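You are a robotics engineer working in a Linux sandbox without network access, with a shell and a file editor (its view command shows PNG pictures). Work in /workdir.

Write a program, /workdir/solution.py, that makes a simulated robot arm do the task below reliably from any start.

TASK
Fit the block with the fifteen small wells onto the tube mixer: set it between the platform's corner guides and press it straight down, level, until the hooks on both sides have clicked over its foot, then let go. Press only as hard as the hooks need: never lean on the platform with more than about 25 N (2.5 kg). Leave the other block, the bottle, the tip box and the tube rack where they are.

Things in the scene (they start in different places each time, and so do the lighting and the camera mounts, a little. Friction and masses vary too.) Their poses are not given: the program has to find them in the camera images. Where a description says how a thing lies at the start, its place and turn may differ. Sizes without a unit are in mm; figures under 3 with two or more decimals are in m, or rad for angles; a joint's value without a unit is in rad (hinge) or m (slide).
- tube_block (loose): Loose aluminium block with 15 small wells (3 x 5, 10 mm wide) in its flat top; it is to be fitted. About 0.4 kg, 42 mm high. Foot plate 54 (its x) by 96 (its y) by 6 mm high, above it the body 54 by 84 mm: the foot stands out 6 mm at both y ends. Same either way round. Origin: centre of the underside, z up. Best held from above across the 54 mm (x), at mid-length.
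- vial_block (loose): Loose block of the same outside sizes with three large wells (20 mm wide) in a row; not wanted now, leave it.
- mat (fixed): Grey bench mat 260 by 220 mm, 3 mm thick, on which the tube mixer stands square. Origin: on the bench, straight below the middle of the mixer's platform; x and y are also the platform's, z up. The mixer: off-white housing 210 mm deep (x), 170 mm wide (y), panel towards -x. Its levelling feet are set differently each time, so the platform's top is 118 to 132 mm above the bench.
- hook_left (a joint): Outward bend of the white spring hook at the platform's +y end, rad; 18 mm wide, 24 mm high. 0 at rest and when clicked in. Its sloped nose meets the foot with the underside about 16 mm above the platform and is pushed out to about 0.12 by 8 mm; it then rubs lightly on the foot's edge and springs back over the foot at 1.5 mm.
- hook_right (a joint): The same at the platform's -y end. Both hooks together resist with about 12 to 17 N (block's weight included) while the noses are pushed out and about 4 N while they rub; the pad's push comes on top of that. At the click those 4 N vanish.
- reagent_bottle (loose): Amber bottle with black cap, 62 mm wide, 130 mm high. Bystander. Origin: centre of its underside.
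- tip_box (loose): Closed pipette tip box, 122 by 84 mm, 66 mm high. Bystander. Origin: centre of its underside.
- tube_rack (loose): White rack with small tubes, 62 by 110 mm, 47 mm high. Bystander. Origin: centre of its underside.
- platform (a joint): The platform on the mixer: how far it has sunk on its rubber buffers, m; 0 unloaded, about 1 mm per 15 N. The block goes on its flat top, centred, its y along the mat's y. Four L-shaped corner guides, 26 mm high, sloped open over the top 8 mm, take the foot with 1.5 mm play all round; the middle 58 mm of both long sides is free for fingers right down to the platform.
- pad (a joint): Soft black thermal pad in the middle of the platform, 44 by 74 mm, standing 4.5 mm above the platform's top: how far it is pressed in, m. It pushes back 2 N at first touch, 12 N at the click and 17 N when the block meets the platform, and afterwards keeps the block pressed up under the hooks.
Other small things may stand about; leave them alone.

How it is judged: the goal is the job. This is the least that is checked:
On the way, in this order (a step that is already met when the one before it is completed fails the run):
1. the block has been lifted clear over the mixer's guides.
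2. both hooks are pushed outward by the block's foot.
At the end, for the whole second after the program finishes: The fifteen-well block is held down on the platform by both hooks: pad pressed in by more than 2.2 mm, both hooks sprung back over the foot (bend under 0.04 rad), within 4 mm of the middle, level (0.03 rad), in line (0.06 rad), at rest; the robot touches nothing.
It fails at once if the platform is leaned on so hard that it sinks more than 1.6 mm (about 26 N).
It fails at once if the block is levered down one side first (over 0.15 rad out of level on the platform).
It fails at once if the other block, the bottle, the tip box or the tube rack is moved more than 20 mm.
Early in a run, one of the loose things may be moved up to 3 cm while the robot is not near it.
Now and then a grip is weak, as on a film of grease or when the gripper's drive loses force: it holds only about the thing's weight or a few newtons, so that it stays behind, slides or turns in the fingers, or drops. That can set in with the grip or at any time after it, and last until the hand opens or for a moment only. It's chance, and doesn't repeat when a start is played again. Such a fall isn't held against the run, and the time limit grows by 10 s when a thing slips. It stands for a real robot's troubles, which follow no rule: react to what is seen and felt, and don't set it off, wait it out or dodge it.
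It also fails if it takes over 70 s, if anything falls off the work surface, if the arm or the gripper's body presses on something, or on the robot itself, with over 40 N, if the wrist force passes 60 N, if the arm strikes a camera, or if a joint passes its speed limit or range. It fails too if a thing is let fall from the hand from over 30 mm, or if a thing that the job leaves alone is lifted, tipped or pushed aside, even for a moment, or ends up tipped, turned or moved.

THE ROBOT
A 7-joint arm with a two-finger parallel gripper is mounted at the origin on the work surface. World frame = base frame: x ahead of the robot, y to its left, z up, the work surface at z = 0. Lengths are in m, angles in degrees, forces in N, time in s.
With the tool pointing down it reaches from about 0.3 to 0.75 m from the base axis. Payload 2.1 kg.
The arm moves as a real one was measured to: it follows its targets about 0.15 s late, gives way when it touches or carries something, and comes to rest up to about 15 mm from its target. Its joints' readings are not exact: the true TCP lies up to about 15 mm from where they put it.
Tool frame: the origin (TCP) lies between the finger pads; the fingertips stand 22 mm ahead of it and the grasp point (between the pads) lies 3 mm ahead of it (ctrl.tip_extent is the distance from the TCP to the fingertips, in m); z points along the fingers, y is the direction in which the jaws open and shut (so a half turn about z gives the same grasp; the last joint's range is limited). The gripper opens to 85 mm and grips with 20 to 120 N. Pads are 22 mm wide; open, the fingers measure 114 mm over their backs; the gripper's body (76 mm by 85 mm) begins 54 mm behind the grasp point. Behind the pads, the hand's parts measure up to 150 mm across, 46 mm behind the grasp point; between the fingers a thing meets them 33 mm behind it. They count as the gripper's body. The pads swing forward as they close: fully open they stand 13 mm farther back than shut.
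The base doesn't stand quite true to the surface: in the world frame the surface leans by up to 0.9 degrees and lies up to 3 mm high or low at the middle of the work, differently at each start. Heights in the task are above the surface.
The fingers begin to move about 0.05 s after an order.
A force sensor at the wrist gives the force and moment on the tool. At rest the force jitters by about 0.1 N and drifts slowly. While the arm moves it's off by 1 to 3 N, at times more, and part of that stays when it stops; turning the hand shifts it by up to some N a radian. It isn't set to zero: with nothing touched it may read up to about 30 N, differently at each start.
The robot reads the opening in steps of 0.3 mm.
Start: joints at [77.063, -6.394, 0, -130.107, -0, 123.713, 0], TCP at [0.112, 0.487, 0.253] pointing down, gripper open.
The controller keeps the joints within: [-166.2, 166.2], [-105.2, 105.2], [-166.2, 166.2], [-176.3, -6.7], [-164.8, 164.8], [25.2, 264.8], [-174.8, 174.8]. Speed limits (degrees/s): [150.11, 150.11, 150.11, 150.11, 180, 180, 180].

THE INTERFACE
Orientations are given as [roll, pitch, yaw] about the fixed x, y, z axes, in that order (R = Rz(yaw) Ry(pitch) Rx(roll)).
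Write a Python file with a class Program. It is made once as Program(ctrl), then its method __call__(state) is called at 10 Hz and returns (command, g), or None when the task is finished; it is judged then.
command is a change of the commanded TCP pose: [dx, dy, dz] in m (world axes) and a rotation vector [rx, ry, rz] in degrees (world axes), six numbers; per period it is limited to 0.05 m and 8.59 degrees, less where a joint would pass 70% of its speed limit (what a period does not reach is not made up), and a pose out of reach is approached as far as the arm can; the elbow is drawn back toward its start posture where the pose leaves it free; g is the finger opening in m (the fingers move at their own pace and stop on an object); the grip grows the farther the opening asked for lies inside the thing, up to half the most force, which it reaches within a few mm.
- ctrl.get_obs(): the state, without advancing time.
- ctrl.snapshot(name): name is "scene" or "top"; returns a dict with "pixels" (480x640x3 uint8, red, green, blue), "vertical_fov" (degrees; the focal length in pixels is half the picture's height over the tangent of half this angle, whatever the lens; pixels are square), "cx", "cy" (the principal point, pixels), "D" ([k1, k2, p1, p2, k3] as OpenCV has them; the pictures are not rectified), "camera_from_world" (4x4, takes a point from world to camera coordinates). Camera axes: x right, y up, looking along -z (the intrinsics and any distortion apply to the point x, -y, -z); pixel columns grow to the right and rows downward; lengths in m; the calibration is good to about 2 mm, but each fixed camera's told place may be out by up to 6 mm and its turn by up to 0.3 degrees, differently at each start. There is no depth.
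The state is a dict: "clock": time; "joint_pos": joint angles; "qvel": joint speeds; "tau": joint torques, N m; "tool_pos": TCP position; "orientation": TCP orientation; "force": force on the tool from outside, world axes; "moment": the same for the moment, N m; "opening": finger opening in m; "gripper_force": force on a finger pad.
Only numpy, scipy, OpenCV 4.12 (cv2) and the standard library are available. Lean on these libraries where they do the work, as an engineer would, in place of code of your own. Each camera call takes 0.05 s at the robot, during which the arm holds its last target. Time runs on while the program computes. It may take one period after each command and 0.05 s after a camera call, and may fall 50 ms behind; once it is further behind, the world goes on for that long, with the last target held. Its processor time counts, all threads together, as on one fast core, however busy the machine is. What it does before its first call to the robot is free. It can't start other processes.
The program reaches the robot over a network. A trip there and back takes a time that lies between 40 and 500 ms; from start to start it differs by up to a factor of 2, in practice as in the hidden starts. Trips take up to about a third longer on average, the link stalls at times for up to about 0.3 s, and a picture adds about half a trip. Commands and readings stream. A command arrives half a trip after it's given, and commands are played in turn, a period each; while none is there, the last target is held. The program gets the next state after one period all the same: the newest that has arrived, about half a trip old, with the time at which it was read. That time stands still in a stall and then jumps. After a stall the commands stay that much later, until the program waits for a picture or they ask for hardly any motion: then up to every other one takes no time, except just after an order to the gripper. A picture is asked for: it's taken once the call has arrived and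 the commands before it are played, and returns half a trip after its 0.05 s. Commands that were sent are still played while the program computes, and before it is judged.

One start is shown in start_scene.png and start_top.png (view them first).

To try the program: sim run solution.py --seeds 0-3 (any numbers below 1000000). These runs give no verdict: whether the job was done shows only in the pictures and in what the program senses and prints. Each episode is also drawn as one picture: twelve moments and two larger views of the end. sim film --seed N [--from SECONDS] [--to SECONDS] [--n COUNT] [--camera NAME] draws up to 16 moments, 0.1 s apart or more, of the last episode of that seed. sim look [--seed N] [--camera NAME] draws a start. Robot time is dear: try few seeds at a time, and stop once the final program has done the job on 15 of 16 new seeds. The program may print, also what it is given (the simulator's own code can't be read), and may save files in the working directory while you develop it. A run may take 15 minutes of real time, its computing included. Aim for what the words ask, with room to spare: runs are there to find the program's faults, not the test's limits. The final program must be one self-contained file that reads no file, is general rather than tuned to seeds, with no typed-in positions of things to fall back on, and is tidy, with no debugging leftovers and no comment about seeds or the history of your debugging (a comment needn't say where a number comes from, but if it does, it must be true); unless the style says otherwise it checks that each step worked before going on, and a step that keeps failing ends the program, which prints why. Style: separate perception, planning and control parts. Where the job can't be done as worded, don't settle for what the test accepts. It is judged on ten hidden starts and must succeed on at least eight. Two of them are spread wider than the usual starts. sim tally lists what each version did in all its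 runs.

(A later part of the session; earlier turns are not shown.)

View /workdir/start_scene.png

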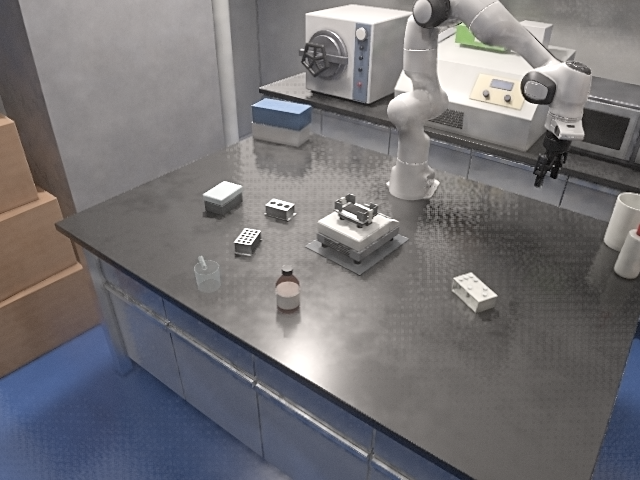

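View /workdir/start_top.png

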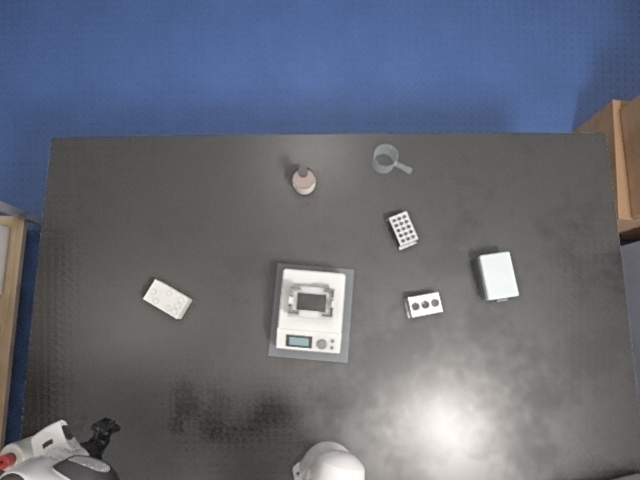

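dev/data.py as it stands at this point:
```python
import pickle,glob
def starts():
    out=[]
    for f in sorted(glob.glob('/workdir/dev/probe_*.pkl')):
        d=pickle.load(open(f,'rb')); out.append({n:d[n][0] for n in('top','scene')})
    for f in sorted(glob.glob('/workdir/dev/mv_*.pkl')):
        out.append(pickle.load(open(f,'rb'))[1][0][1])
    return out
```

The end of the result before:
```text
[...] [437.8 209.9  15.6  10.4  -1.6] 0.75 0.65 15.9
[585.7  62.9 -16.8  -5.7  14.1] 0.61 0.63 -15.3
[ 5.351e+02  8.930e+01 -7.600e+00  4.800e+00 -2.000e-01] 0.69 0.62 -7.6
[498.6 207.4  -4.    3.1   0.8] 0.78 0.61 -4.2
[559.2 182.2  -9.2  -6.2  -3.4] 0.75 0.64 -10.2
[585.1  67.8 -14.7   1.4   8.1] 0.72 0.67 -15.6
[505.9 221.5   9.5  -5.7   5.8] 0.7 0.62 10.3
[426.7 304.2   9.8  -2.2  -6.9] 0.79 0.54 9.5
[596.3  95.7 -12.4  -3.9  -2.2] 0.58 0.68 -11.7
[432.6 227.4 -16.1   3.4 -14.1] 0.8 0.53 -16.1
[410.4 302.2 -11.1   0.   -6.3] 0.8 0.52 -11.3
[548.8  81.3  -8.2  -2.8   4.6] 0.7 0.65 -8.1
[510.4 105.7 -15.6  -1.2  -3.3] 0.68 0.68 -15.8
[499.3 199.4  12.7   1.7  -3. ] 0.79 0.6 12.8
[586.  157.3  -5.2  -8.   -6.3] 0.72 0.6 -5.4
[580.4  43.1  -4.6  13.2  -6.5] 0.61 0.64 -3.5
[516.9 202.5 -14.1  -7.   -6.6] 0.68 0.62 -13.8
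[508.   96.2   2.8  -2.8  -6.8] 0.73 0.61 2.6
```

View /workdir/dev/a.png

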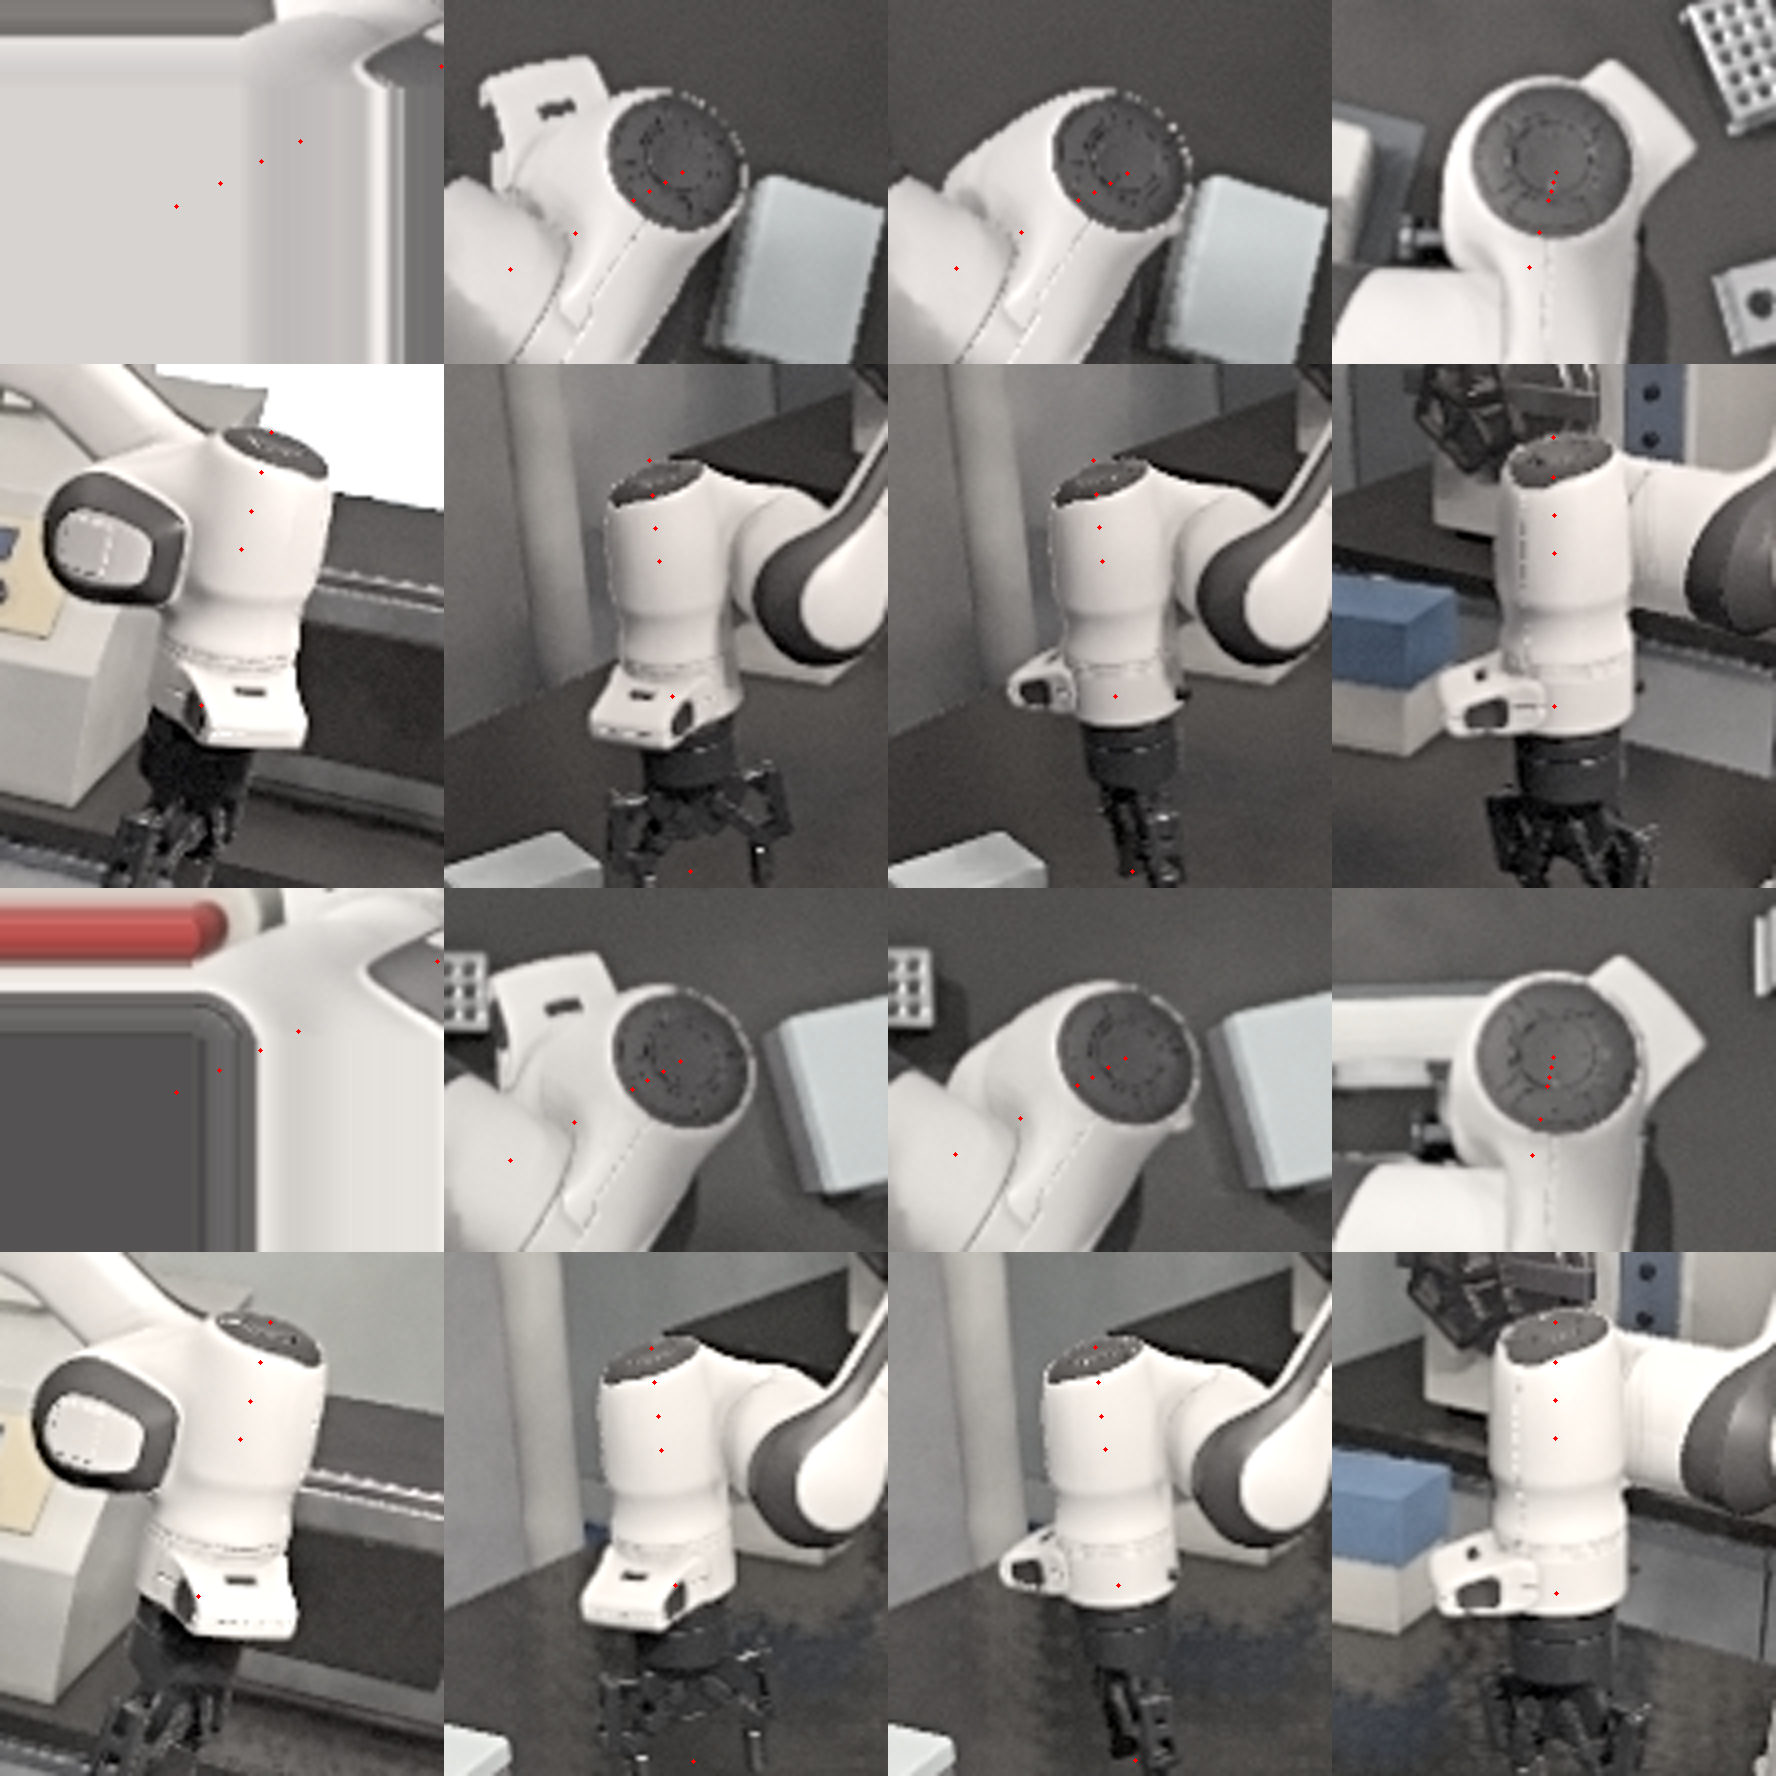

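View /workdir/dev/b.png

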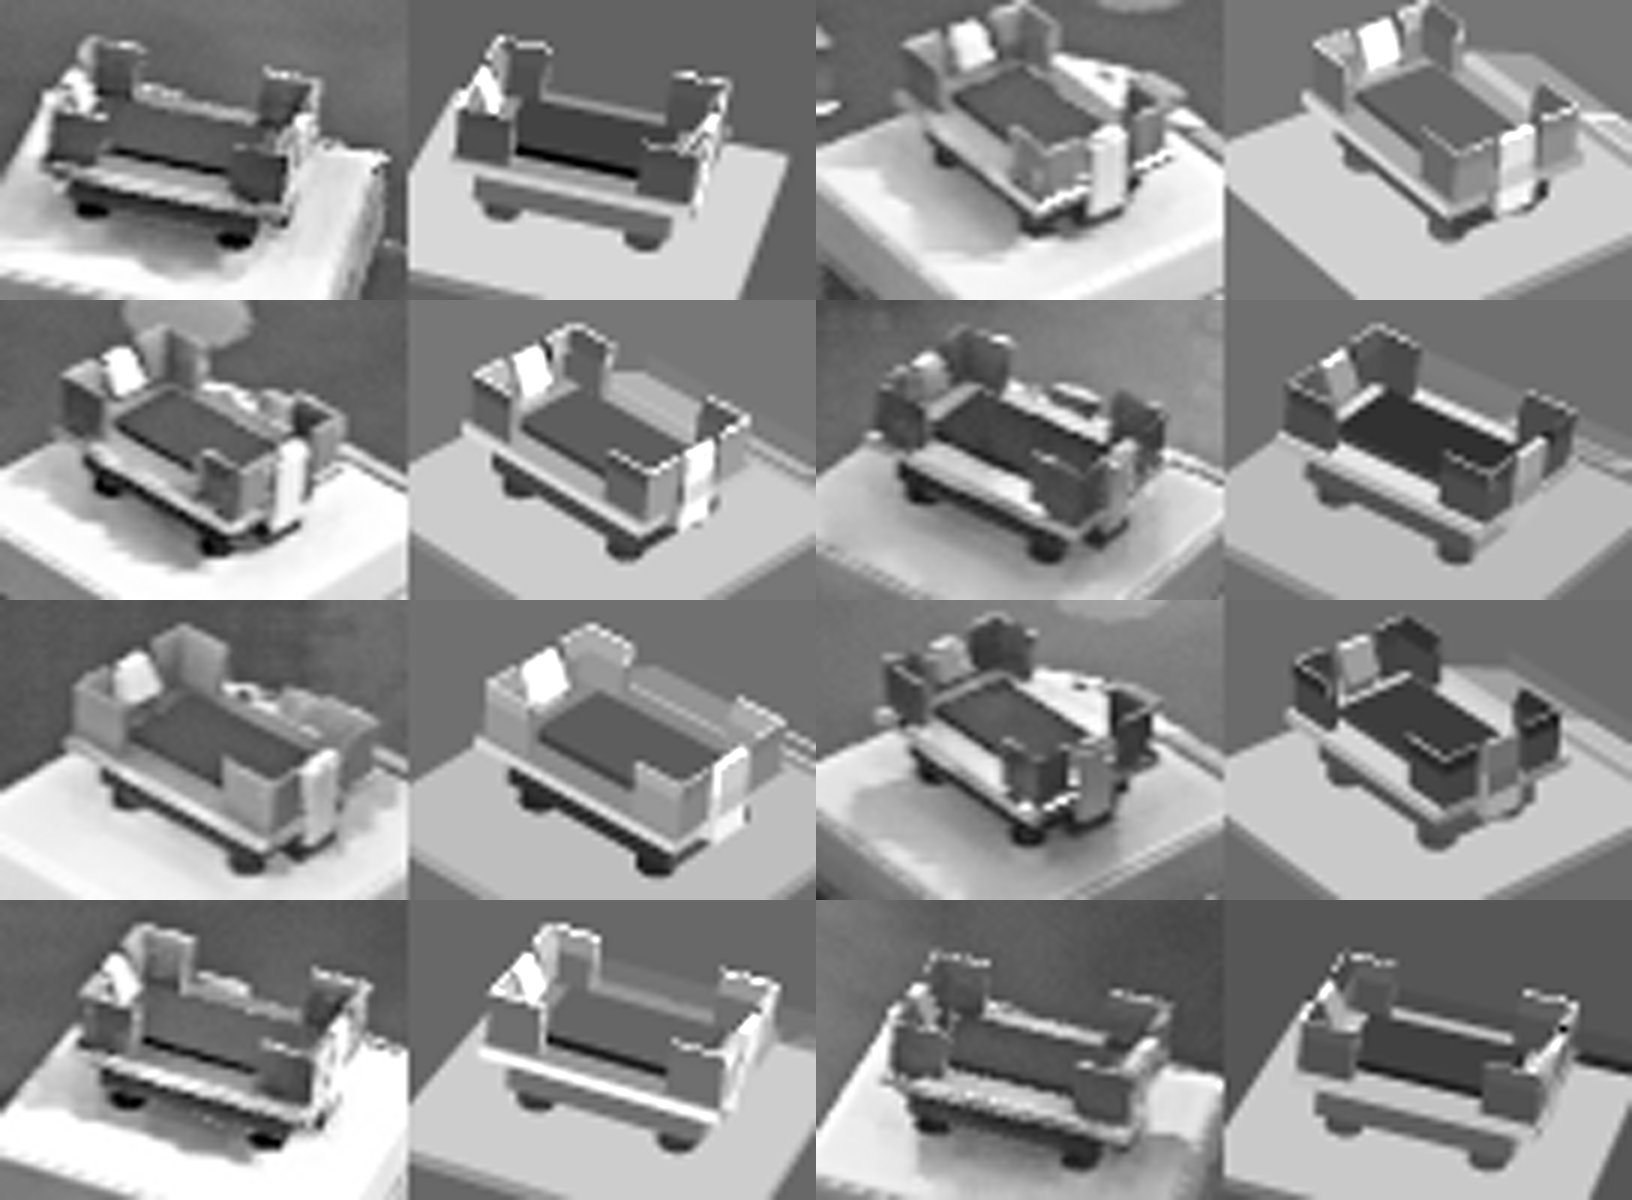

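```bash
cd /workdir; cat > solution.py <<'E'
"""Fit the fifteen-well block onto the tube mixer.

Perception  fits small 3D models of the blocks, the mixer and the wrist cap to the pictures.
Planning    chooses the viewing pose, the grasp and the hand's turn, and tracks the seat's place.
Control     moves the soft, sticky arm under position and force feedback.
Program     strings the steps together, checks each one and retries those that fail.

Lengths are in m and angles in rad, except in the shape models, which are drawn in mm.
"""
from collections import deque
from dataclasses import dataclass

import cv2
import numpy as np
from scipy.spatial.transform import Rotation

cv2.setNumThreads(1)

UP = np.array([0.0, 0.0, 1.0])
PERIOD = 0.1

BLOCK_WIDTH = 0.054
BLOCK_LENGTH = 0.084
BLOCK_HEIGHT = 0.042
PLATFORM_HEIGHT = 0.125
GUIDE_HEIGHT = 0.026
NOSE_HEIGHT = 0.016
PAD_HEIGHT = 0.0045
CLICK_HEIGHT = 0.0015
MAX_OPENING = 0.085
FINGER_THICKNESS = 0.0145


class StepFailed(Exception):
    """A step did not have its intended effect."""


@dataclass
class Pose:
    p: np.ndarray
    r: Rotation

    def __mul__(self, other):
        return Pose(self.apply(other.p), self.r * other.r)

    def apply(self, points):
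        return self.r.apply(points) + self.p

    def inv(self):
        return Pose(-self.r.inv().apply(self.p), self.r.inv())

    def shifted(self, offset):
        return Pose(self.p + offset, self.r)

    @property
    def yaw(self):
        x = self.r.apply([1, 0, 0])
        return np.arctan2(x[1], x[0])


def about(axis, angle):
    return Rotation.from_euler(axis, angle)


def unit(v):
    return v / np.linalg.norm(v)


def wrap(angle):
    return (angle + np.pi) % (2 * np.pi) - np.pi


# ======================================== Perception ========================================

class View:
    """A grey picture with its calibration."""

    def __init__(self, shot):
        self.grey = cv2.cvtColor(shot["pixels"], cv2.COLOR_RGB2GRAY).astype(np.float32)
        self.focal = self.grey.shape[0] / 2 / np.tan(np.radians(shot["vertical_fov"]) / 2)
        self.centre = np.array([shot["cx"], shot["cy"]])
        self.lens = np.asarray(shot["D"], float)
        extrinsic = np.diag([1.0, -1, -1, 1]) @ shot["camera_from_world"]
        self.rot, self.trans = extrinsic[:3, :3], extrinsic[:3, 3]
        self.eye = -self.rot.T @ self.trans

    def project(self, points):
        """Pixel coordinates of world points (cv2.projectPoints is too slow for whole maps)."""
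        c = points @ self.rot.T + self.trans
        x, y = c[..., 0] / c[..., 2], c[..., 1] / c[..., 2]
        k1, k2, p1, p2, k3 = self.lens
        r = x * x + y * y
        gain = 1 + r * (k1 + r * (k2 + r * k3))
        u = x * gain + 2 * p1 * x * y + p2 * (r + 2 * x * x)
        v = y * gain + 2 * p2 * x * y + p1 * (r + 2 * y * y)
        return np.stack([u, v], -1) * self.focal + self.centre

    def across(self, point):
        """Two unit vectors square to the line of sight: the picture's right and down."""
        ray = unit(point - self.eye)
        right = unit(np.cross(self.rot[1], ray))
        return np.array([right, np.cross(ray, right)])

    def crop(self, window):
        x, y, w, h = window
        return cv2.getRectSubPix(self.grey, (w, h), (x + (w - 1) / 2, y + (h - 1) / 2))


# A shape is a list of convex parts (layer, faces), painted by rising layer and then from far to
# near. A face is (name, corners); faces of the same name share one unknown grey level.

def rectangle(x0, x1, y0, y1, z):
    (x0, x1), (y0, y1) = sorted((x0, x1)), sorted((y0, y1))
    return np.array([[x0, y0, z], [x1, y0, z], [x1, y1, z], [x0, y1, z]], float)


def circle(x, y, radius, z, corners=12):
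    a = np.arange(corners) * 2 * np.pi / corners
    return np.c_[x + radius * np.cos(a), y + radius * np.sin(a), np.full(corners, z)]


def prism(name, layer, low, high, plain=False):
    n = len(low)
    faces = [high] + [np.array([low[i], low[(i + 1) % n], high[(i + 1) % n], high[i]])
                      for i in range(n)]
    return layer, [((name, 0 if plain else i), face) for i, face in enumerate(faces)]


def box(name, layer, x0, x1, y0, y1, z0, z1, plain=False):
    return prism(name, layer, rectangle(x0, x1, y0, y1, z0), rectangle(x0, x1, y0, y1, z1), plain)


def decal(name, layer, corners):
    return layer, [(name, corners)]


SMALL_WELLS = [(15.4 * i, 15.4 * j, 5) for i in range(-1, 2) for j in range(-2, 3)]
LARGE_WELLS = [(0, 26 * j, 10) for j in range(-1, 2)]


def block_shape(wells=SMALL_WELLS):
    parts = [box("foot", 10, -27, 27, -48, 48, 0, 6), box("body", 11, -27, 27, -42, 42, 6, 42)]
    return parts + [decal("well", 12, circle(x, y, r, 42)) for x, y, r in wells]


def finger_shape(eye, y, tip):
    """The fingers on the block's sides, at `y` along it and with their tips at height `tip`."""
    parts = []
    for s in (-1, 1):
        layer = 13 if s * eye[0] > 27 else 9
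        parts.append(box("finger", layer, s * 27, s * 35, y - 11, y + 11, tip, tip + 40))
        parts.append(prism("link", layer + 0.5, rectangle(s * 27, s * 45, y - 14, y + 14, tip + 40),
                           rectangle(s * 15, s * 65, y - 19, y + 19, tip + 75), True))
    return parts


def mixer_shape(eye):
    """The mixer about the middle of its platform's top; undocumented sizes are from pictures."""
    def on_panel(corners):
        corners[:, 2] = -33 + (corners[:, 0] + 81) * 0.45
        return corners

    parts = [prism("panel", 0, rectangle(-124, -81, -83, 83, -53),
                   on_panel(rectangle(-124, -81, -83, 83, 0))),
             decal("bezel", 0.3, on_panel(rectangle(-121.6, -96, -17, 48.4, 0))),
             decal("display", 0.6, on_panel(rectangle(-117, -100.5, -10, 41, 0))),
             box("housing", 1, -81, 84.3, -83, 83, -39.5, -33),
             box("carrier", 2.5, -27, 27, -46.7, 46.7, -25.5, -5.2),
             box("plate", 3, -38.5, 38.5, -56.5, 56.5, -5.2, 0),
             box("pad", 5, -22, 22, -37, 37, 0, 4.5)]
    for b in (-1, 1):
        end = 15 if b * eye[1] > 50 else 4
        for a in (-1, 1):
            side = 15 if a * eye[0] > 28 else 4
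            long_leg = (a * 28.5, a * 34, b * 29.5, b * 55)
            short_leg = (a * 14.3, a * 34, b * 49.5, b * 55)
            parts += [prism("rubber", 2, circle(a * 20, b * 34, 8.7, -33),
                            circle(a * 20, b * 34, 8.7, -25), True),
                      box("guide", side, *long_leg, 0, 18),
                      box("guide", end, *short_leg, 0, 18),
                      prism(("side slope", a), side, rectangle(*long_leg, 18),
                            rectangle(a * 33.3, a * 34.1, b * 29.5, b * 55.1, 26)),
                      prism(("end slope", b), end, rectangle(*short_leg, 18),
                            rectangle(a * 14.3, a * 34.1, b * 54.3, b * 55.1, 26))]
        parts += [box("hook", end, -9, 9, b * 48, b * 56, -2.6 if end == 15 else 0, 8.7),
                  prism(("nose", b), end, rectangle(-9, 9, b * 44.8, b * 56, 8.7),
                        rectangle(-9, 9, b * 52, b * 56, 24))]
        if end == 15:
            parts.append(box("rubber", 7, -10, 10, b * 48, b * 56, -15, -2.6, True))
    return parts


CAP = dict(x=4, y=0, z=67, slope=0.3, r=37, rim=39, wrist=44)


def cap_shape(c=None):
    """The white wrist and its slanted dark cap, in the frame given by `wrist_pose`."""
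    c = c or CAP

    def slanted(radius):
        corners = circle(c["x"], c["y"], radius, c["z"], 24)
        corners[:, 2] -= c["slope"] * (corners[:, 0] - c["x"])
        return corners

    return [prism("wrist", 0, circle(0, 0, c["wrist"], 0, 24), slanted(c["rim"]), True),
            decal("cap", 1, slanted(c["r"]))]


def wrist_pose(tool, last_joint):
    """Frame on the last joint's axis at the wrist centre, z away from the hand, x outwards."""
    return tool * Pose(np.array([0, 0, -0.2584]), about("z", -last_joint) * about("x", np.pi))


class Match:
    """Compares a shape with a picture; the grey levels of its faces are solved by least squares.

    Both are band-pass filtered, so that shading and shadows count for little. `backdrop` is an
    earlier view from the same camera that shows what lies behind the shape.
    """
    FINE = 4

    def __init__(self, view, shape, pose, extent=None, backdrop=None):
        self.view, self.backdrop = view, backdrop
        eye = pose.inv().apply(view.eye) * 1000
        parts = shape(eye)
        parts.sort(key=lambda part: (part[0], -np.linalg.norm(part[1][0][1].mean(0) - eye)))
        faces = [face for _, part in parts for face in part]
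        a, b, c = np.array([corners[:3] for _, corners in faces]).transpose(1, 0, 2)
        facing = np.einsum("ij,ij->i", np.cross(b - a, c - b), eye - a) > 0
        faces = [face for face, seen in zip(faces, facing) if seen]
        names = {}
        self.labels = [names.setdefault(name, len(names) + 1) for name, _ in faces]
        self.count = len(names) + 1
        self.corners = np.vstack([corners for _, corners in faces]) / 1000
        self.cuts = np.cumsum([len(corners) for _, corners in faces])[:-1]
        self.extent = self.corners if extent is None else extent / 1000
        self.frame(pose)

    def frame(self, pose):
        """Put the compared window round the shape at `pose`."""
        pixels = self.view.project(pose.apply(self.extent)).astype(np.float32)
        x, y, w, h = cv2.boundingRect(pixels)
        self.window = (x - 3, y - 3, w + 6, h + 6)
        rows, cols = np.indices(((h + 6) * self.FINE, (w + 6) * self.FINE)) // self.FINE
        self.bins = (rows * (w + 6) + cols) * self.count
        self.target = self.band(self.view.crop(self.window))[:, 0]

    @staticmethod
    def band(image, blur=0.7):
        image = cv2.GaussianBlur(image, (5, 5), blur) - cv2.GaussianBlur(image, (13, 13), 2.5)
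        return image.reshape(image.shape[0] * image.shape[1], -1)

    def coverage(self, pose):
        """Share of each pixel covered by each face; channel 0 is what is left uncovered."""
        x, y, w, h = self.window
        fine = (self.view.project(pose.apply(self.corners)) - (x, y) + 0.5) * self.FINE - 0.5
        labels = np.zeros(self.bins.shape, np.uint8)
        for label, corners in zip(self.labels, np.split(np.int32(np.round(fine * 16)), self.cuts)):
            cv2.fillConvexPoly(labels, corners, label, cv2.LINE_8, 4)
        counts = np.bincount((self.bins + labels).ravel(), minlength=w * h * self.count)
        return counts.reshape(h, w, -1).astype(np.float32) / self.FINE ** 2

    def layers(self, pose):
        layers = self.coverage(pose)
        if self.backdrop is not None:
            layers = np.dstack([layers, layers[..., 0] * self.backdrop.crop(self.window) / 100])
        return layers

    def residual(self, pose):
        basis = self.band(self.layers(pose), 0.8).astype(float)
        levels = np.linalg.solve(basis.T @ basis + 1e-3 * np.eye(basis.shape[1]),
                                 basis.T @ self.target)
        return (self.target - basis @ levels) / self.target.std()

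    def score(self, pose):
        """Share of the detail not already in the backdrop that the shape explains."""
        rest = self.target
        if self.backdrop is not None:
            rest = self.without(rest, self.band(self.backdrop.crop(self.window))[:, 0])
        return 1 - np.mean(self.residual(pose) ** 2) * self.target.var() / np.mean(rest ** 2)

    @staticmethod
    def without(signal, part):
        return signal - part * (signal @ part) / (part @ part + 1e-6)

    def search(self, pose, reach):
        """The best pose among whole-pixel shifts of up to `reach` (right, down) from `pose`."""
        cover = self.coverage(pose)
        basis = self.band(cover, 0.8)
        solver = np.linalg.solve(basis.T @ basis + 1e-3 * np.eye(self.count, dtype="f4"), basis.T)
        pixel = np.linalg.norm(pose.p - self.view.eye) / self.view.focal
        nu, nv = np.ceil(np.array(reach) / pixel).astype(int)
        shifts = [(u, v) for u in range(-nu, nu + 1) for v in range(-nv, nv + 1)]
        x, y, w, h = self.window

        def shifted(view, weight=1):
            return np.hstack([self.band(view.crop((x + u, y + v, w, h)) * weight)
                              for u, v in shifts])

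        def leftover(signal, part):
            return (signal ** 2).sum(0) - (signal * part).sum(0) ** 2 / ((part ** 2).sum(0) + 1e-6)

        targets = shifted(self.view)
        rest = targets - basis @ (solver @ targets)
        if self.backdrop is None:
            gain = 1 - (rest ** 2).sum(0) / (targets ** 2).sum(0)
        else:
            behind = shifted(self.backdrop, cover[..., 0])
            gain = (leftover(targets, shifted(self.backdrop))
                    - leftover(rest, behind - basis @ (solver @ behind)))
        offset = np.array(shifts[np.argmax(gain)]) * pixel @ self.view.across(pose.p)
        self.frame(pose.shifted(offset))
        return pose.shifted(offset)

    def refine(self, pose, axes=(), rounds=4):
        """Robust Gauss-Newton fit over the shifts across the line of sight and turns about `axes`.

        scipy's solvers stall on the rasterised shape, which needs finite steps of fixed size.
        """
        steps = [np.r_[v * 0.0008, 0, 0, 0] for v in self.view.across(pose.p)]
        steps = np.array(steps + [np.r_[0, 0, 0, np.asarray(axis) * 0.015] for axis in axes])

        def moved(step):
            return Pose(pose.p + step[:3], pose.r * Rotation.from_rotvec(step[3:]))

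        for _ in range(rounds):
            residual = self.residual(pose)
            weight = (1 + (residual / 0.7) ** 2) ** -0.5
            slopes = np.array([self.residual(moved(s)) - self.residual(moved(-s)) for s in steps])
            change = np.linalg.lstsq((slopes * weight).T / 2, -residual * weight, rcond=None)[0]
            pose = moved(np.clip(1.3 * change, -3, 3) @ steps)
            if np.abs(change).max() < 0.1:
                break
        return pose


def scan(view, height, shape, greys, half_size, turn):
    """Template search for a shape's top face over the arm's reach, in the plane z = `height`."""
    cell = 0.0025
    xs, ys = np.arange(0.2, 0.85, cell), np.arange(-0.6, 0.6, cell)
    grid = np.stack(np.meshgrid(xs, ys, [height], indexing="ij"), -1)[:, :, 0]
    plan = cv2.remap(view.grey, view.project(grid).astype(np.float32), None, cv2.INTER_LINEAR)
    n = int(half_size / cell)
    best = (-1, None)
    for yaw in np.arange(-turn / 2, turn / 2, np.radians(7.5)):
        fine = np.full((8 * n + 4, 8 * n + 4), 80, np.uint8)
        for _, faces in sorted(shape, key=lambda part: part[0]):
            name, corners = faces[0]
            if name in greys:
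                spots = about("z", yaw).apply(corners)[:, 1::-1] * 0.004 / cell + 4 * n + 1.5
                cv2.fillConvexPoly(fine, np.int32(np.round(spots)), greys[name])
        template = cv2.resize(fine.astype(np.float32), None, None, 0.25, 0.25, cv2.INTER_AREA)
        scores = cv2.matchTemplate(plan, cv2.GaussianBlur(template, (3, 3), 0.7),
                                   cv2.TM_CCOEFF_NORMED)
        _, score, _, (col, row) = cv2.minMaxLoc(scores)
        if score > best[0]:
            best = (score, Pose(grid[row + n, col + n], about("z", yaw)))
    return best


def find_block(top, wells=SMALL_WELLS, floor=0.0):
    """Pose of an upright block standing at height `floor`, or None."""
    shape = block_shape(wells)
    score, pose = scan(top, floor + BLOCK_HEIGHT, shape, {("body", 0): 220, "well": 80}, 0.045, np.pi)
    pose = pose.shifted(-BLOCK_HEIGHT * UP)
    match = Match(top, lambda eye: shape, pose)
    pose = match.refine(pose, [UP])
    fit = match.score(pose)
    print("block", round(score, 2), round(fit, 2), pose.p.round(4), round(np.degrees(pose.yaw), 1))
    return at_height(top, pose, floor) if score > 0.6 and fit > 0.55 else None


def at_height(view, pose, height):
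    """`pose` slid along the line of sight to the given height."""
    ray = pose.p - view.eye
    return pose.shifted(ray * (height - pose.p[2]) / ray[2])


def find_platform(top, scene):
    """The platform's pose as each camera sees it; the two differ by the calibration's error."""
    greys = {("housing", 0): 235, ("panel", 0): 225, "bezel": 110, ("pad", 0): 60, ("guide", 0): 140}
    score, pose = scan(top, PLATFORM_HEIGHT, mixer_shape(UP * 1000), greys, 0.11, 2 * np.pi)
    match = Match(top, mixer_shape, pose)
    from_top = at_height(top, match.refine(pose, [UP], 6), PLATFORM_HEIGHT)
    extent = np.vstack([rectangle(-42, 42, -60, 60, z) for z in (-25, 26)])
    side = Match(scene, mixer_shape, from_top, extent)
    from_side = side.refine(side.search(from_top, (0.024, 0.027)))
    fits = match.score(from_top), side.score(from_side)
    print("platform", round(score, 2), np.round(fits, 2), from_top.p.round(4),
          round(np.degrees(from_top.yaw), 1), (from_side.p - from_top.p).round(4))
    if min(fits) < 0.3:
        raise StepFailed("the mixer was not found")
    return from_top, from_side


def find_hand_error(top, scene, backdrops, wrist):
    """Where the wrist cap is seen less where the joints put it, in the top camera's frame."""
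    extent = np.vstack([circle(0, 0, 42, z) for z in (50, 70)])
    seen = []
    for view, backdrop in zip((top, scene), backdrops):
        match = Match(view, lambda eye: cap_shape(), wrist, extent, backdrop)
        pose = match.refine(match.search(wrist, (0.022, 0.022)))
        seen.append(pose.p)
        print("cap", round(match.score(pose), 2), (view.across(pose.p) @ (pose.p - wrist.p)).round(4))
    return seen


def find_held_block(scene, backdrop, guess, tip, reach):
    """Pose of the block between the fingers (but for its distance from the camera), and the fit."""
    extent = np.vstack([rectangle(-27, 27, -48, 48, z) for z in (0, 42)])
    match = Match(scene, lambda eye: block_shape() + finger_shape(eye, 0, tip * 1000), guess,
                  extent, backdrop)
    pose = match.refine(match.search(guess, reach))
    return pose, match.score(pose)


# ========================================= Planning =========================================

TRAVEL_HEIGHT = 0.25
LOOK_HEIGHT = 0.2
GRASP_HEIGHT = 0.035


def pointing_down(yaw):
    return about("z", yaw) * about("x", np.pi)


def hand_turn(thing, preferred):
    """Hand yaw with the jaws across the thing's x: nearest `preferred` within the wrist's range."""
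    bearing = np.arctan2(thing.p[1], thing.p[0])
    options = [bearing + wrap(thing.yaw + s * np.pi / 2 - bearing) for s in (-1, 1)]
    options = [yaw for yaw in options if abs(yaw - bearing) < np.radians(135)]
    return min(options, key=lambda yaw: abs(yaw - preferred))


def viewing_pose(block, camera, yaw):
    """A pose beside the block, swung about the base, from which the arm does not hide it."""
    swing = np.sign(np.cross(camera, block.p)[2]) * 0.13 / np.hypot(*block.p[:2])
    return Pose(about("z", swing).apply([*block.p[:2], LOOK_HEIGHT]), pointing_down(yaw))


def grasp_opening(block, neighbour):
    """The widest opening that leaves a finger as much room outside as inside."""
    if neighbour is None:
        return MAX_OPENING
    outline = rectangle(-0.027, 0.027, -0.042, 0.042, 0)
    outline = np.linspace(outline, np.roll(outline, 1, 0), 40).reshape(-1, 3)
    points = (block.inv() * neighbour).apply(outline)
    gap = np.abs(points[np.abs(points[:, 1]) < 0.022, 0]).min(initial=1.0) - BLOCK_WIDTH / 2
    return float(np.clip(BLOCK_WIDTH + gap - FINGER_THICKNESS, 0.063, MAX_OPENING))


class Seat:
    """Kalman estimate of where the joints' readings put the block's origin when it is seated."""

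    def __init__(self, pose):
        self.pose = pose
        self.cov = np.diag([0.005, 0.005, 0.012]) ** 2

    def update(self, directions, point, noise):
        """Take in that `point` gives the seat's place along the rows of `directions`."""
        self.cov = self.cov + np.eye(3) * 0.0004 ** 2
        spread = directions @ self.cov @ directions.T + np.eye(len(directions)) * noise ** 2
        gain = self.cov @ directions.T @ np.linalg.inv(spread)
        self.pose = self.pose.shifted(gain @ directions @ (point - self.pose.p))
        self.cov = self.cov - gain @ directions @ self.cov


# ========================================== Control ==========================================

class Arm:
    """Motion primitives, as generators that yield one command per period.

    The commanded pose is `goal` plus `bias`, an integral term that takes up sag and friction.
    """
    LAG = 4
    GAIN = 0.16

    def __init__(self, state):
        self.wrenches = deque(maxlen=4)
        self.read(state)
        self.goal = self.sent = self.pose
        self.goals = deque([self.goal] * self.LAG, maxlen=self.LAG)
        self.bias = np.zeros(6)
        self.zero = np.zeros(6)
        self.jaws = MAX_OPENING

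    def read(self, state):
        self.state = state
        self.pose = Pose(np.array(state["tool_pos"]),
                         Rotation.from_euler("xyz", state["orientation"], degrees=True))
        self.wrenches.append(np.r_[state["force"], state["moment"]])

    @property
    def wrench(self):
        return self.wrenches[-1] - self.zero

    def tare(self):
        self.zero = np.mean(self.wrenches, 0)

    def error(self, goal):
        return np.r_[goal.p - self.pose.p, (goal.r * self.pose.r.inv()).as_rotvec()]

    def step(self, gain=0.0):
        """One period's command; `gain` (one per axis, or one for all) weights the integral term."""
        error = np.clip(self.error(self.goals[0]), *np.outer([-1, 1], [0.008] * 3 + [0.04] * 3))
        self.bias += self.GAIN * np.asarray(gain) * error
        self.goals.append(self.goal)
        target = Pose(self.goal.p + self.bias[:3], Rotation.from_rotvec(self.bias[3:]) * self.goal.r)
        command = np.r_[target.p - self.sent.p, (target.r * self.sent.r.inv()).as_rotvec(degrees=True)]
        self.sent = target
        return command, self.jaws

    def wait(self, seconds, gain=0.0):
        for _ in range(round(seconds / PERIOD)):
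            yield self.step(gain)

    def move(self, goal, speed=0.3, gain=0.0):
        """A smooth move round the base; the hand turns the way that keeps its last joint in range."""
        def polar(pose):
            bearing = np.arctan2(pose.p[1], pose.p[0])
            return np.array([np.hypot(*pose.p[:2]), bearing, pose.p[2],
                             bearing + wrap(pose.yaw - bearing)])

        start, end = polar(self.goal), polar(goal)
        tilts = [(pointing_down(pose.yaw).inv() * pose.r).as_rotvec() for pose in (self.goal, goal)]
        change = end - start
        seconds = max(np.linalg.norm(change[:3] * [1, max(start[0], end[0]), 1]) / speed,
                      abs(change[3] - change[1]) / 1.1, abs(change[1]) / 0.8,
                      np.linalg.norm(tilts[1] - tilts[0]) / 0.3, 0.4)
        for t in np.linspace(0, 1, int(np.ceil(seconds / PERIOD)) + 1)[1:]:
            share = t * t * (3 - 2 * t)
            radius, bearing, z, yaw = start + share * change
            tilt = Rotation.from_rotvec(tilts[0] + share * (tilts[1] - tilts[0]))
            self.goal = Pose(np.array([radius * np.cos(bearing), radius * np.sin(bearing), z]),
                             pointing_down(yaw) * tilt)
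            yield self.step(gain)

    def settle(self, tolerance, timeout, gain=1.0):
        """Hold the goal until the hand stays within `tolerance` of it sideways."""
        yield from self.wait(0.3)
        good = 0
        for _ in range(round(timeout / PERIOD)):
            error = self.error(self.goal)
            close = (np.linalg.norm(error[:2]) < tolerance and abs(error[2]) < 3 * tolerance
                     and np.linalg.norm(error[3:]) < 8 * tolerance)
            good = good + 1 if close else 0
            if good >= 2:
                return
            yield self.step(gain)

    def lower(self, height, speed, limit):
        """Go down to `height`; stop and return True on meeting more than `limit` newtons."""
        for _ in range(int((self.goal.p[2] - height) / speed / PERIOD) + 20):
            if self.wrench[2] > limit:
                return True
            if self.pose.p[2] < height + 0.002:
                break
            self.goal = self.goal.shifted(-UP * np.clip(self.goal.p[2] - height, 0, speed * PERIOD))
            yield self.step([1, 1, 0 if self.goal.p[2] > height + 1e-6 else 1, 1, 1, 1])
        return False


# ========================================== Program ==========================================

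class Program:
    def __init__(self, ctrl):
        self.ctrl = ctrl
        self.arm = None
        self.steps = self.run()

    def __call__(self, state):
        if self.arm is None:
            self.arm = Arm(state)
        self.arm.read(state)
        return next(self.steps, None)

    def look(self, name):
        view = View(self.ctrl.snapshot(name))
        self.arm.read(self.ctrl.get_obs())
        return view

    def note(self, *words):
        print(f"{self.arm.state['clock']:5.1f} s:", *words)

    def run(self):
        arm = self.arm
        self.top, self.scene = self.look("top"), self.look("scene")
        self.platform, self.platform_seen = find_platform(self.top, self.scene)
        block = find_block(self.top)
        neighbour = find_block(self.top, LARGE_WELLS)
        self.note("seen")
        yaw = hand_turn(block, self.platform.yaw + np.pi / 2)
        view = viewing_pose(block, self.top.eye, yaw)
        yield from arm.move(view.shifted(UP * 0.02), 0.4)
        yield from arm.wait(0.6)
        top, scene = self.look("top"), self.look("scene")
        wrist = wrist_pose(arm.pose, np.radians(arm.state["joint_pos"][6]))
        seen = find_hand_error(top, scene, (self.top, self.scene), wrist)
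        error = seen[0] - wrist.p
        block = find_block(top)
        neighbour = find_block(top, LARGE_WELLS) or neighbour
        arm.jaws = grasp_opening(block, neighbour)
        self.note("looked", error.round(4), arm.jaws)
        grasp = Pose(block.p - error + UP * GRASP_HEIGHT, pointing_down(hand_turn(block, yaw)))
        yield from arm.move(grasp.shifted(UP * 0.065), 0.2)
        yield from arm.settle(0.002, 2)
        arm.tare()
        self.note("above")
        hit = yield from arm.lower(grasp.p[2], 0.04, 4)
        self.note("down", hit)
        arm.jaws = 0.04
        yield from arm.wait(1.0)
        self.note("shut", arm.state["opening"], arm.state["gripper_force"])
        yaw = arm.pose.yaw
        flip = abs(wrap(yaw - block.yaw - np.pi / 2)) > np.pi / 2
        hold = arm.pose.inv() * Pose(np.r_[arm.pose.p[:2], -error[2]], about("z", yaw - np.pi / 2))
        hold = Pose(np.array([0, 0, hold.p[2]]), about("x", np.pi) * about("z", -np.pi / 2))
        yield from arm.move(Pose(np.r_[arm.goal.p[:2], TRAVEL_HEIGHT], arm.goal.r), 0.16)
        yaw = hand_turn(self.platform, yaw)
        seat = Seat(Pose(self.platform.p - error, about("z", yaw - np.pi / 2)))

        def over(x, z):
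            return seat.pose.shifted(self.platform.r.apply([x, 0, z])) * hold.inv()

        def sight(reach):
            scene = self.look("scene")
            held = arm.pose * hold
            guess = held.shifted(self.platform_seen.p - seat.pose.p)
            found, fit = find_held_block(scene, self.scene, guess, hold.p[2] - 0.022, reach)
            seat.update(scene.across(found.p), held.p - (found.p - self.platform_seen.p), 0.0008)
            self.note("sight", round(fit, 2), (scene.across(found.p) @ (found.p - guess.p)).round(4),
                      seat.pose.p.round(4), self.platform.r.inv().apply(held.p - seat.pose.p).round(4))

        yield from arm.move(over(0.018, 0.085), 0.25)
        yield from arm.move(over(0.018, 0.065), 0.05)
        yield from arm.settle(0.003, 1)
        self.look("top")
        sight((0.024, 0.036))
        yield from arm.move(over(0.018, 0.045), 0.04, [1, 1, 0, 1, 1, 1])
        yield from arm.settle(0.002, 1)
        arm.tare()
        self.note("touching")
        hit = yield from arm.lower(over(0, 0.008).p[2], 0.012, 2.0)
        seat.update(UP[None], (arm.pose * hold).p - UP * GUIDE_HEIGHT, 0.0005)
        self.note("touched", hit, seat.pose.p.round(4))
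        arm.goal = arm.pose
        yield from arm.wait(0.2)
        sight((0.009, 0.009))
        yield from arm.move(over(0.018, 0.036), 0.03, 1)
        yield from arm.move(over(0.0, 0.036), 0.03, 1)
        yield from arm.settle(0.001, 2)
        sight((0.006, 0.006))
        self.look("top")
        yield from arm.move(over(0.0, 0.036), 0.03, 1)
        yield from arm.settle(0.001, 1)
        arm.tare()
        self.note("pressing")
        self.seat, self.hold = seat, hold
        done = 0
        for _ in range(120):
            force = arm.wrench[:3]
            speed = np.clip(0.0012 * (20 - force[2]), -0.01, 0.01)
            arm.goal = arm.goal.shifted(-UP * speed * PERIOD)
            side = np.sign(force[:2]) * np.maximum(np.abs(force[:2]) - 0.7, 0)
            arm.bias[:2] += 0.00012 * side
            arm.goal = arm.goal.shifted(np.r_[0.00004 * side, 0])
            yield arm.step([1, 1, 0, 1, 1, 1])
            done += force[2] > 18.5
            if done > 8:
                break
        self.note("pressed", ((arm.pose * hold).p - seat.pose.p).round(4))
        for _ in range(20):
            arm.goal = arm.goal.shifted(UP * np.clip(0.0015 * (arm.wrench[2] - 4), 0, 0.03) * PERIOD)
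            yield arm.step()
            if arm.wrench[2] < 7:
                break
        arm.jaws = 0.075
        yield from arm.wait(0.6)
        yield from arm.move(arm.goal.shifted(UP * 0.1), 0.1)
        yield from arm.move(viewing_pose(self.platform, self.top.eye, yaw).shifted(UP * 0.06), 0.2)
        yield from arm.wait(0.5)
        self.look("top"), self.look("scene")
E
cat > dev/wrap.py <<'E'

_P=Program
class _Ctl:
    def __init__(s,c,o): s.c=c;s.o=o;s.tip_extent=c.tip_extent
    def get_obs(s): return s.c.get_obs()
    def snapshot(s,n):
        d=s.c.snapshot(n);s.o._shots.append((len(s.o._log),n,d,s.c.get_obs()));return d
class Program(_P):
    def __init__(s,c):
        s._log=[];s._shots=[];s._notes=[];_P.__init__(s,_Ctl(c,s))
    def note(s,*w):
        s._notes.append((len(s._log),' '.join(map(str,w))));_P.note(s,*w)
    def __call__(s,st):
        import pickle,time,traceback
        try: r=_P.__call__(s,st)
        except Exception: traceback.print_exc(file=__import__('sys').stdout);r=None
        a=s.arm;seat=getattr(s,'seat',None);hold=getattr(s,'hold',None)
        s._log.append(dict(st=st,goal=(a.goal.p,a.goal.r.as_rotvec()),bias=a.bias.copy(),zero=a.zero.copy(),jaws=a.jaws,
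            seat=seat and (seat.pose.p,seat.pose.r.as_rotvec()),hold=hold and (hold.p,hold.r.as_rotvec())))
        if r is None:
            n='/workdir/dev/runs/%d.pkl'%(time.time_ns()//10**6%10**9);pickle.dump((s._log,s._shots,s._notes),open(n,'wb'));print(n)
        return r
E
mkdir -p dev/runs; cat > dev/go.sh <<'E'
cd /workdir; cat solution.py dev/wrap.py > dev/logged.py; sim run dev/logged.py --seeds $1
E
cat > dev/t1.py <<'E'
import os;os.environ['OPENBLAS_NUM_THREADS']='1'
import sys,time;sys.path.insert(0,'..')
from solution import *;from data import *
for s in starts():
    t,c=View(s['top']),View(s['scene']);t0=time.process_time()
    find_platform(t,c);t1=time.process_time();b=find_block(t);n=find_block(t,LARGE_WELLS);print('   ',grasp_opening(b,n),t1-t0,time.process_time()-t1)
for f in sorted(glob.glob('mv_*.pkl')):
    log,shots=pickle.load(open(f,'rb'));B=[View(shots[0][1][n]) for n in('top','scene')]
    for st,im,st in shots[1:]:
        w=wrist_pose(Arm(st).pose,np.radians(st['joint_pos'][6]));t0=time.process_time()
        find_hand_error(View(im['top']),View(im['scene']),B,w);print(time.process_time()-t0)
E
cd dev; python3 t1.py
```

```text
platform 0.89 [0.65 0.73] [0.4377 0.2099 0.125 ] 15.5 [ 0.0051 -0.0092 -0.0013]
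block 0.92 0.94 [ 5.220e-01 -2.191e-01 -2.000e-04] -21.9
block 0.95 0.95 [ 0.6227 -0.1821 -0.    ] 7.6
    0.085 0.561526872 0.1652301920000001
platform 0.86 [0.66 0.61] [0.5861 0.0628 0.125 ] -16.8 [-0.0088  0.0012  0.0096]
block 0.91 0.92 [ 6.531e-01 -3.005e-01  2.000e-04] -37.0
block 0.91 0.94 [ 4.937e-01 -1.917e-01  1.000e-04] -26.9
    0.085 0.465323285 0.23178549800000003
platform 0.86 [0.66 0.64] [0.5347 0.0892 0.125 ] -7.7 [ 0.0029 -0.0041 -0.0004]
block 0.94 0.93 [ 5.503e-01 -1.929e-01  1.000e-04] -91.1
block 0.96 0.94 [ 0.4356 -0.1699  0.    ] 0.0
    0.085 0.41068293499999986 0.19651217399999998
platform 0.83 [0.71 0.77] [0.4985 0.2072 0.125 ] -3.8 [ 0.0011 -0.0027  0.0004]
block 0.91 0.94 [ 5.936e-01 -1.451e-01  2.000e-04] 10.3
block 0.94 0.94 [ 4.501e-01 -2.195e-01 -1.000e-04] 3.9
    0.085 0.3601461530000001 0.1543300689999998
platform 0.82 [0.65 0.68] [0.5588 0.182  0.125 ] -9.2 [-0.0013  0.0062 -0.0027]
block 0.9 0.93 [ 0.4706 -0.2097  0.    ] -12.6
block 0.93 0.93 [ 6.157e-01 -2.125e-01  2.000e-04] 3.1
    0.085 0.3603075499999999 0.15448748599999984
platform 0.83 [0.69 0.71] [0.5854 0.0676 0.125 ] -14.8 [-0.0024 -0.003   0.0058]
block 0.84 0.84 [ 5.722e-01 -2.022e-01 -1.000e-04] 65.3
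block 0.92 0.81 [ 5.363e-01 -3.016e-01  5.000e-04] -25.2
    0.0757211884710789 0.35378154399999984 0.15392393800000015
platform 0.84 [0.63 0.67] [0.506  0.2213 0.125 ] 9.4 [-0.0047  0.0037  0.004 ]
block 0.9 0.92 [ 6.816e-01 -2.389e-01  1.000e-04] -6.7
block 0.91 0.93 [ 4.217e-01 -2.196e-01 -1.000e-04] 18.0
    0.085 0.32290192900000037 0.15619138399999954
platform 0.83 [0.46 0.78] [0.4274 0.301  0.125 ] 9.4 [ 0.0009  0.0064 -0.0053]
block 0.86 0.92 [ 6.032e-01 -1.889e-01 -1.000e-04] -58.0
block 0.93 0.91 [ 4.249e-01 -2.258e-01  2.000e-04] 2.2
    0.085 0.33310600200000007 0.16931914199999998
platform 0.85 [0.69 0.56] [0.5967 0.0956 0.125 ] -12.5 [-0.0016  0.0039 -0.0014]
block 0.89 0.95 [ 4.539e-01 -1.543e-01 -1.000e-04] -9.6
block 0.92 0.93 [ 6.302e-01 -1.777e-01  1.000e-04] 24.5
    0.085 0.34457707400000004 0.16116664499999978
platform 0.81 [0.52 0.77] [0.4323 0.2268 0.125 ] -16.1 [ 0.0071  0.0003 -0.0103]
block 0.85 0.91 [ 4.540e-01 -2.755e-01  2.000e-04] 54.0
block 0.95 0.88 [ 5.907e-01 -2.530e-01  2.000e-04] 8.3
    0.085 0.3525558790000005 0.15472494700000006
platform 0.78 [0.26 0.71] [0.4094 0.2953 0.125 ] -10.5 [ 0.0014  0.0073 -0.0063]
Traceback (most recent call last):
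  File "/workdir/dev/t1.py", line 6, in <module>
    find_platform(t,c);t1=time.process_time();b=find_block(t);n=find_block(t,LARGE_WELLS);print('   ',grasp_opening(b,n),t1-t0,time.process_time()-t1)
    ~~~~~~~~~~~~~^^^^^
  File "/workdir/dev/../solution.py", line 392, in find_platform
    raise StepFailed("the mixer was not found")
solution.StepFailed: the mixer was not found
```

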